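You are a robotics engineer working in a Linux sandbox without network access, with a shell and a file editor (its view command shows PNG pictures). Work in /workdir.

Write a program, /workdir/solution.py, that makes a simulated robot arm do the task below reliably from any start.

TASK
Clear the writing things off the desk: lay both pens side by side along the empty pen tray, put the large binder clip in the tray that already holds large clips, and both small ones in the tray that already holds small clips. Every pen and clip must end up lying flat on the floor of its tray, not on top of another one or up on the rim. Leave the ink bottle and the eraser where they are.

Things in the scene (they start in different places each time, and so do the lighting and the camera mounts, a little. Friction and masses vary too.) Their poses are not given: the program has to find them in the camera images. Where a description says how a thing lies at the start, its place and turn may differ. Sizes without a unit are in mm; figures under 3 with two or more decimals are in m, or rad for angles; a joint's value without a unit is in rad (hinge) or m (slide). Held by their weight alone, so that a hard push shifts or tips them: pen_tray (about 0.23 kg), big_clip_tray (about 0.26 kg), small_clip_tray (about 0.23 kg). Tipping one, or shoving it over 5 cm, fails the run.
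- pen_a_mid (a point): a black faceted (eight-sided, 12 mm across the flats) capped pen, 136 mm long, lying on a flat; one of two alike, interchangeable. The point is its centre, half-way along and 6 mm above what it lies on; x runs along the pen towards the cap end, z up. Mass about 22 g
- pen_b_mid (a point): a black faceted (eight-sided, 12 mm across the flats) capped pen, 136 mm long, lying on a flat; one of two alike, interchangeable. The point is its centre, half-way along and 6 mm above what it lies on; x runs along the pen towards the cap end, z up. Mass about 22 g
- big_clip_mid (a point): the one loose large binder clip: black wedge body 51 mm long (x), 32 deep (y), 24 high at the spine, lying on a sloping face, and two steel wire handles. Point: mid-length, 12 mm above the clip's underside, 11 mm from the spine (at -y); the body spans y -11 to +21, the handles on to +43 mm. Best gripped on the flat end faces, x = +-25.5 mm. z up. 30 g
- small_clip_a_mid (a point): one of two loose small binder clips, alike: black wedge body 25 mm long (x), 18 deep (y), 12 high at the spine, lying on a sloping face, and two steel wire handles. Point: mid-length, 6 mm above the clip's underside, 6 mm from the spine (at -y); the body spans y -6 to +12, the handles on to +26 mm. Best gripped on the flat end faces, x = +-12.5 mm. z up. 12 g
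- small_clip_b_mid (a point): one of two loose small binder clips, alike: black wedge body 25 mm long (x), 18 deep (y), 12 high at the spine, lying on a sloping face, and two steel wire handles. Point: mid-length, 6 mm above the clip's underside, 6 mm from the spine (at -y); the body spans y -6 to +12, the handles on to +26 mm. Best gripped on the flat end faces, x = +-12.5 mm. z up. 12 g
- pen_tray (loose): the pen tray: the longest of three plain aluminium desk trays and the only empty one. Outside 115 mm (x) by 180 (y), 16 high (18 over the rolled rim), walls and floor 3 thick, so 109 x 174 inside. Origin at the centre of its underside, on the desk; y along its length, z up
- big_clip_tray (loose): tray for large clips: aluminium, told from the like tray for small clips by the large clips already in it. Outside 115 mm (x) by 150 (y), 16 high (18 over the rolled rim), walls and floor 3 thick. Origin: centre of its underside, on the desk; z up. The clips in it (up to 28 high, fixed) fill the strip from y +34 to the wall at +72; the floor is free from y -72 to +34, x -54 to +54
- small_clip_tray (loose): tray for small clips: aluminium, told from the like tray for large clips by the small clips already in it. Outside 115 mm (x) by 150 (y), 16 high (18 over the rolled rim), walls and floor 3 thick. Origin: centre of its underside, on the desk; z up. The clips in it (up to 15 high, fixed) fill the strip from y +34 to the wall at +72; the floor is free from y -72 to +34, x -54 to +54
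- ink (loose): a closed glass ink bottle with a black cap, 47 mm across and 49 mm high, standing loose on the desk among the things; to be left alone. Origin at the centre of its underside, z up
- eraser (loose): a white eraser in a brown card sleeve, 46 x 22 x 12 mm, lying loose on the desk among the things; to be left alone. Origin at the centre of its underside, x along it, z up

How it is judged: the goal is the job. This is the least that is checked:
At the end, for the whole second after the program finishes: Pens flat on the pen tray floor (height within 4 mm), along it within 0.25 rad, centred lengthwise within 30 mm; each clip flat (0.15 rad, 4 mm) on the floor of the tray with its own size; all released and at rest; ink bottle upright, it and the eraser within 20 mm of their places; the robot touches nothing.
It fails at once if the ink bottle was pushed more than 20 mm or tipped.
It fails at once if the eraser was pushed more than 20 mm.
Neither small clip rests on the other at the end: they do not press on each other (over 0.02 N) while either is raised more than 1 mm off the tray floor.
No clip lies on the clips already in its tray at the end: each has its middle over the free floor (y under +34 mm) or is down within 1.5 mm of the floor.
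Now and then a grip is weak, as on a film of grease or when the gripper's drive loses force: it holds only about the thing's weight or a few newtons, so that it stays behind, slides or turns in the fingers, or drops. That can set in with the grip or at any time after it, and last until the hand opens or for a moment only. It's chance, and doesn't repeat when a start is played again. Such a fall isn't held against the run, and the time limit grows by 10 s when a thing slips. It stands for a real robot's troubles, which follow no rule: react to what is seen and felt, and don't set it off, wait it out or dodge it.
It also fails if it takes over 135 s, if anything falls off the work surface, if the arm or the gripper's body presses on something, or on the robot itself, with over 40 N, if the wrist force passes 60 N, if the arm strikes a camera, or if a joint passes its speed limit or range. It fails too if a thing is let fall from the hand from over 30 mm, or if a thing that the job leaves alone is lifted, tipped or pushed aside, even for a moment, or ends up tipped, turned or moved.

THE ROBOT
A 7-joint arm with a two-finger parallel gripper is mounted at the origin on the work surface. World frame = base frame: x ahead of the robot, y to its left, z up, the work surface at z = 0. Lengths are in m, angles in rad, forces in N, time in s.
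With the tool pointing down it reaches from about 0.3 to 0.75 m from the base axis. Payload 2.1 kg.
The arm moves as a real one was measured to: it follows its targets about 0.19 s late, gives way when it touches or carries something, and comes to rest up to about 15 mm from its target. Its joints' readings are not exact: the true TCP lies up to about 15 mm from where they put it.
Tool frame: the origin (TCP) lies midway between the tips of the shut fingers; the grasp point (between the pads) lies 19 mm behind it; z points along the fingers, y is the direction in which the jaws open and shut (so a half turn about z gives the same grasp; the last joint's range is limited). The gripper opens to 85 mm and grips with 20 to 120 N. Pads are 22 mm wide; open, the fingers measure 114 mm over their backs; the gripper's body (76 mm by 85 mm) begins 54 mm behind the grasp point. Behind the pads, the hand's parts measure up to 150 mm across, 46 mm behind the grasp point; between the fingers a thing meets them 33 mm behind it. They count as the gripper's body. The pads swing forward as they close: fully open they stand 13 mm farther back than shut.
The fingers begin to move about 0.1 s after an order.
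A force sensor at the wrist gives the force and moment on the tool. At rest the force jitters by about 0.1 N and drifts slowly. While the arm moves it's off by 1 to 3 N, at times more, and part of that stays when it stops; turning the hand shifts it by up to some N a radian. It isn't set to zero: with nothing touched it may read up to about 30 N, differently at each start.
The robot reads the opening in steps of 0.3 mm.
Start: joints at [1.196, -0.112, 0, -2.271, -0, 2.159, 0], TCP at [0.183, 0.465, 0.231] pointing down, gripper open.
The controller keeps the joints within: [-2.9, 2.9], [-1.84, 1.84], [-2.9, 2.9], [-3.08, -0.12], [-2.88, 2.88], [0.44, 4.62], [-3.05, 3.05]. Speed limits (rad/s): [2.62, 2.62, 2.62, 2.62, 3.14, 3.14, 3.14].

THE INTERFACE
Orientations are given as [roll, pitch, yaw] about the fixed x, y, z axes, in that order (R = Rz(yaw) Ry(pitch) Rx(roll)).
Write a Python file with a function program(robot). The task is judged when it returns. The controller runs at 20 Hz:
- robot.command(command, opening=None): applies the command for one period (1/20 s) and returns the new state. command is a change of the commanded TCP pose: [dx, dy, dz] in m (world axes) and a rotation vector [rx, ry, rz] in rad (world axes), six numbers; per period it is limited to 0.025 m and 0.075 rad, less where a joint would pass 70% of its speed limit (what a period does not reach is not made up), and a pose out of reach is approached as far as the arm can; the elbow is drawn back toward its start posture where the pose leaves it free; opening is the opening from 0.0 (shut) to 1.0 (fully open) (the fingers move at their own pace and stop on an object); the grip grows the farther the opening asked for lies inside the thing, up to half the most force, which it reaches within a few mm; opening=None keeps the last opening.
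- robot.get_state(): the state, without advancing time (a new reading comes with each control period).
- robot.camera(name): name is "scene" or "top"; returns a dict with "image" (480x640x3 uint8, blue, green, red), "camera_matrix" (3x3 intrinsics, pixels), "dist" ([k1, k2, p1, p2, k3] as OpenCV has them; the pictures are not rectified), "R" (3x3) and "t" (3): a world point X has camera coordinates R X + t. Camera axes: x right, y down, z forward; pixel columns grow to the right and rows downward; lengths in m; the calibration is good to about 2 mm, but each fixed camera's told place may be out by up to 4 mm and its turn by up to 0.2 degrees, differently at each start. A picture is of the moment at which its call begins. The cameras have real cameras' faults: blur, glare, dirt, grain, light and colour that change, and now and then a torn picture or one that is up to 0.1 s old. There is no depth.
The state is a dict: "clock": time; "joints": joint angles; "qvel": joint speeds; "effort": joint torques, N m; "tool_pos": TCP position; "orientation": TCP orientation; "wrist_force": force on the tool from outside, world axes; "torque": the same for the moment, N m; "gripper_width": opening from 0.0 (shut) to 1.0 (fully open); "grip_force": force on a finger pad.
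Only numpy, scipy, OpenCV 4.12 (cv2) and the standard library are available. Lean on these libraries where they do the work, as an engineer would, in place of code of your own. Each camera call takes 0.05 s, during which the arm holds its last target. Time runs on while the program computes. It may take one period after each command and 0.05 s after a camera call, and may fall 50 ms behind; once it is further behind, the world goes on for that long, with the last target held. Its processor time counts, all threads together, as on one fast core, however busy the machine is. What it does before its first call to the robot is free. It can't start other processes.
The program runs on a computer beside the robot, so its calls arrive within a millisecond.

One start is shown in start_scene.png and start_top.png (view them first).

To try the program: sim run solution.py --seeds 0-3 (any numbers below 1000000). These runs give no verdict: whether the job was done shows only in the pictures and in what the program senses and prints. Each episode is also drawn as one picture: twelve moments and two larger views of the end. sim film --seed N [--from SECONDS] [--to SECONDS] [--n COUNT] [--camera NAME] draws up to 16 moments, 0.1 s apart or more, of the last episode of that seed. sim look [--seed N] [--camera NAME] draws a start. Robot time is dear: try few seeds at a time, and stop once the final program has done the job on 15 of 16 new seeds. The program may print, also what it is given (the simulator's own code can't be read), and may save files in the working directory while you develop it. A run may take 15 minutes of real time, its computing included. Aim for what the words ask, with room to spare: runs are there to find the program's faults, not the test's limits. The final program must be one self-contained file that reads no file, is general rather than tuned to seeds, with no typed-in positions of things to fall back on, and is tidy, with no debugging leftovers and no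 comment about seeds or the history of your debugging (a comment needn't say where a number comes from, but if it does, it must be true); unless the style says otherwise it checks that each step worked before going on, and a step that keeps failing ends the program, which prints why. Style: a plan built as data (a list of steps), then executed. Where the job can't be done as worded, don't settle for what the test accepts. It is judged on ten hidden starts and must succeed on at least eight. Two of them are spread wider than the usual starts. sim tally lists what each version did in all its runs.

```bash
cd /workdir; ls -la; sim --help; sim run --help; sim look --help; sim film --help; nproc; python3 -V
```

View /workdir/start_scene.png

View /workdir/start_top.png

```text
total 892
drwxr-xr-x  3 agent agent   4096 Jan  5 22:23 .
drwxr-xr-x 23 root  root    4096 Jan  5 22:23 ..
drwxr-xr-x  2 agent agent   4096 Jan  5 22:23 pics
-rw-r--r--  1 agent agent 490566 Jan  1  1970 start_scene.png
-rw-r--r--  1 agent agent 408566 Jan  1  1970 start_top.png
usage: sim [-h] {run,look,film,tally} ...

positional arguments:
  {run,look,film,tally}

options:
  -h, --help            show this help message and exit
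usage: sim run [-h] [--seeds SEEDS] [--film] program

positional arguments:
  program

options:
  -h, --help     show this help message and exit
  --seeds SEEDS
  --film
usage: sim look [-h] [--seed SEED] [--camera CAMERA]

options:
  -h, --help       show this help message and exit
  --seed SEED
  --camera CAMERA
usage: sim film [-h] [--seed SEED] [--from START] [--to STOP] [--n N]
                [--camera CAMERA]

options:
  -h, --help       show this help message and exit
  --seed SEED
  --from START
  --to STOP
  --n N
  --camera CAMERA
4
Python 3.13.15
```

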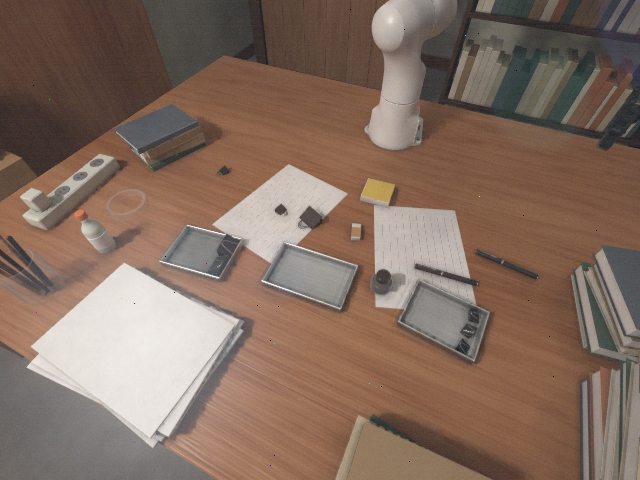

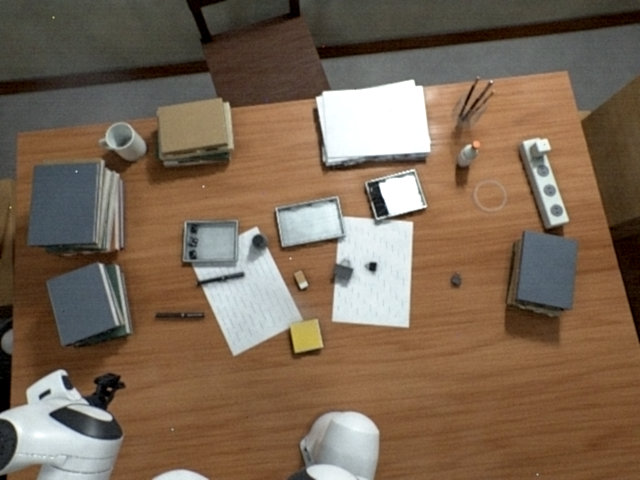

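```bash
cd /workdir; mkdir -p data; cat > grab.py <<'E'
import numpy as np, pickle, os, time
def program(robot):
    d={'scene':[],'top':[]}
    for i in range(6):
        for n in d: d[n].append(robot.camera(n))
    d['state']=robot.get_state()
    k=int(abs(d['top'][0]['t'][0])*1e7)%100000
    pickle.dump(d,open(f'data/g_{k}.pkl','wb'))
    print('KEY',k)
    np.set_printoptions(precision=4,suppress=True)
    for n in ('scene','top'):
        c=d[n][0]; print(n,c['camera_matrix'],c['dist'],-np.array(c['R']).T@c['t'],np.array(c['R'])[2])
    print(d['state'])
E
time sim run grab.py --seeds 0-3; ls data pics; sim tally
```

```bash
cd /workdir; time sim look --seed 5 --camera top; sim look --seed 5; sim look --seed 5 --camera foo; ls pics; python3 -c "import matplotlib" ; pip list 2>/dev/null
```

```text
seed 0: ran (1.9 s)
  peaks (forces smoothed over 0.04 s; joint_speed as a share of its limit): {'wrist_N': 0.04, 'joint_speed': 0.0}
  printed:
    KEY 32455
    scene [[330.2667   0.     319.5   ]
     [  0.     330.2667 239.5   ]
     [  0.       0.       1.    ]] [-0.0033  0.0014  0.      0.      0.    ] [0.9204 0.2053 0.6307] [-0.5537 -0.272  -0.7871]
    top [[439.7733   0.     319.5   ]
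     [  0.     439.7733 239.5   ]
     [  0.       0.       1.    ]] [-0.05  0.06  0.    0.    0.  ] [ 0.2964 -0.0129  1.1978] [ 0.183  -0.0028 -0.9831]
    {'clock': 0.6, 'joints': array([ 1.196 , -0.1104, -0.    , -2.2739, -0.    ,  2.1591, -0.    ]), 'qvel': array([-0.    ,  0.0011, -0.0012, -0.0026, -0.0024, -0.0012, -0.0007]), 'effort': array([ -0.0157, -27.2222,  -0.1256,  23.3557,   0.643 ,   2.5154,
             0.0504]), 'tool_pos': array([0.1825, 0.4639, 0.2293]), 'orientation': array([3.1416, 0.0043, 1.196 ]), 'wrist_force': array([  7.2   ,  14.0998, -23.7598]), 'torque': array([ 0.3612, -0.4604, -0.1654]), 'grip_force': 0.0, 'gripper_width': 1.000327868852459}
seed 1: ran (1.9 s)
  peaks (forces smoothed over 0.04 s; joint_speed as a share of its limit): {'wrist_N': 0.04, 'joint_speed': 0.0}
  printed:
    KEY 67165
    scene [[330.2667   0.     319.5   ]
     [  0.     330.2667 239.5   ]
     [  0.       0.       1.    ]] [-0.0033  0.0014  0.      0.      0.    ] [0.9224 0.1833 0.5943] [-0.582  -0.2401 -0.7769]
    top [[439.7733   0.     319.5   ]
     [  0.     439.7733 239.5   ]
     [  0.       0.       1.    ]] [-0.05  0.06  0.    0.    0.  ] [ 0.2813 -0.0031  1.2204] [ 0.1908 -0.0004 -0.9816]
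    {'clock': 0.6, 'joints': array([ 1.196 , -0.1105,  0.    , -2.2739, -0.    ,  2.1591, -0.    ]), 'qvel': array([-0.0004,  0.0011, -0.0006,  0.0019, -0.001 , -0.0009, -0.0012]), 'effort': array([  0.0062, -27.2231,  -0.116 ,  23.3475,   0.6552,   2.5205,
             0.0291]), 'tool_pos': array([0.1825, 0.4639, 0.2293]), 'orientation': array([3.1416, 0.0043, 1.196 ]), 'wrist_force': array([  2.1981, -13.363 ,  -6.0922]), 'torque': array([-0.1433,  0.042 , -0.1726]), 'grip_force': 0.0, 'gripper_width': 1.000327868852459}
seed 2: ran (1.9 s)
  peaks (forces smoothed over 0.04 s; joint_speed as a share of its limit): {'wrist_N': 0.04, 'joint_speed': 0.0}
  printed:
    KEY 31059
    scene [[330.2667   0.     319.5   ]
     [  0.     330.2667 239.5   ]
     [  0.       0.       1.    ]] [-0.0033  0.0014  0.      0.      0.    ] [0.9404 0.2098 0.6185] [-0.5594 -0.2973 -0.7737]
    top [[439.7733   0.     319.5   ]
     [  0.     439.7733 239.5   ]
     [  0.       0.       1.    ]] [-0.05  0.06  0.    0.    0.  ] [0.291  0.0149 1.2235] [ 0.1857 -0.0243 -0.9823]
    {'clock': 0.6, 'joints': array([ 1.196 , -0.1105,  0.    , -2.2739,  0.    ,  2.1591, -0.    ]), 'qvel': array([-0.    ,  0.001 ,  0.0001,  0.0014,  0.0005,  0.0008, -0.0001]), 'effort': array([  0.0062, -27.2179,  -0.117 ,  23.3232,   0.6762,   2.5487,
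             0.0516]), 'tool_pos': array([0.1825, 0.4639, 0.2294]), 'orientation': array([-3.1416,  0.0043,  1.196 ]), 'wrist_force': array([ -0.517 ,  -5.3096, -20.4194]), 'torque': array([ 0.1814,  0.2756, -0.0877]), 'grip_force': 0.0, 'gripper_width': 1.000327868852459}
seed 3: ran (1.9 s)
  peaks (forces smoothed over 0.04 s; joint_speed as a share of its limit): {'wrist_N': 0.04, 'joint_speed': 0.0}
  printed:
    KEY 1211
    scene [[330.2667   0.     319.5   ]
     [  0.     330.2667 239.5   ]
     [  0.       0.       1.    ]] [-0.0033  0.0014  0.      0.      0.    ] [0.9389 0.1939 0.6196] [-0.5627 -0.2737 -0.78  ]
    top [[439.7733   0.     319.5   ]
     [  0.     439.7733 239.5   ]
     [  0.       0.       1.    ]] [-0.05  0.06  0.    0.    0.  ] [ 0.3043 -0.0021  1.2248] [ 0.1574  0.0109 -0.9875]
    {'clock': 0.6, 'joints': array([ 1.196 , -0.1105,  0.    , -2.2739, -0.    ,  2.1591, -0.    ]), 'qvel': array([ 0.0021,  0.    ,  0.001 , -0.0017,  0.0006, -0.0008, -0.0003]), 'effort': array([ -0.0212, -27.2292,  -0.1112,  23.3285,   0.6679,   2.5152,
             0.0269]), 'tool_pos': array([0.1825, 0.4639, 0.2293]), 'orientation': array([3.1416, 0.0043, 1.196 ]), 'wrist_force': array([ 6.5927, -0.1102,  0.3535]), 'torque': array([-0.0011, -0.0881, -0.0284]), 'grip_force': 0.0, 'gripper_width': 1.000327868852459}
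4 run
data:
g_1211.pkl
g_31059.pkl
g_32455.pkl
g_67165.pkl

pics:
version 1, grab.py: 4 runs, on seeds 0-3; peak wrist force 0 N, highest fall 0 mm, largest shift of a thing to be left alone 0 mm
The program as it stands hasn't run.

real	0m10.186s
user	0m0.025s
sys	0m0.009s
```

```text
picture: /workdir/pics/look_1.png
picture: /workdir/pics/look_2.png
look_1.png
look_2.png

real	0m2.644s
user	0m0.022s
sys	0m0.005s
refused: cameras: scene, top
Traceback (most recent call last):
  File "<string>", line 1, in <module>
    import matplotlib
ModuleNotFoundError: No module named 'matplotlib'
```

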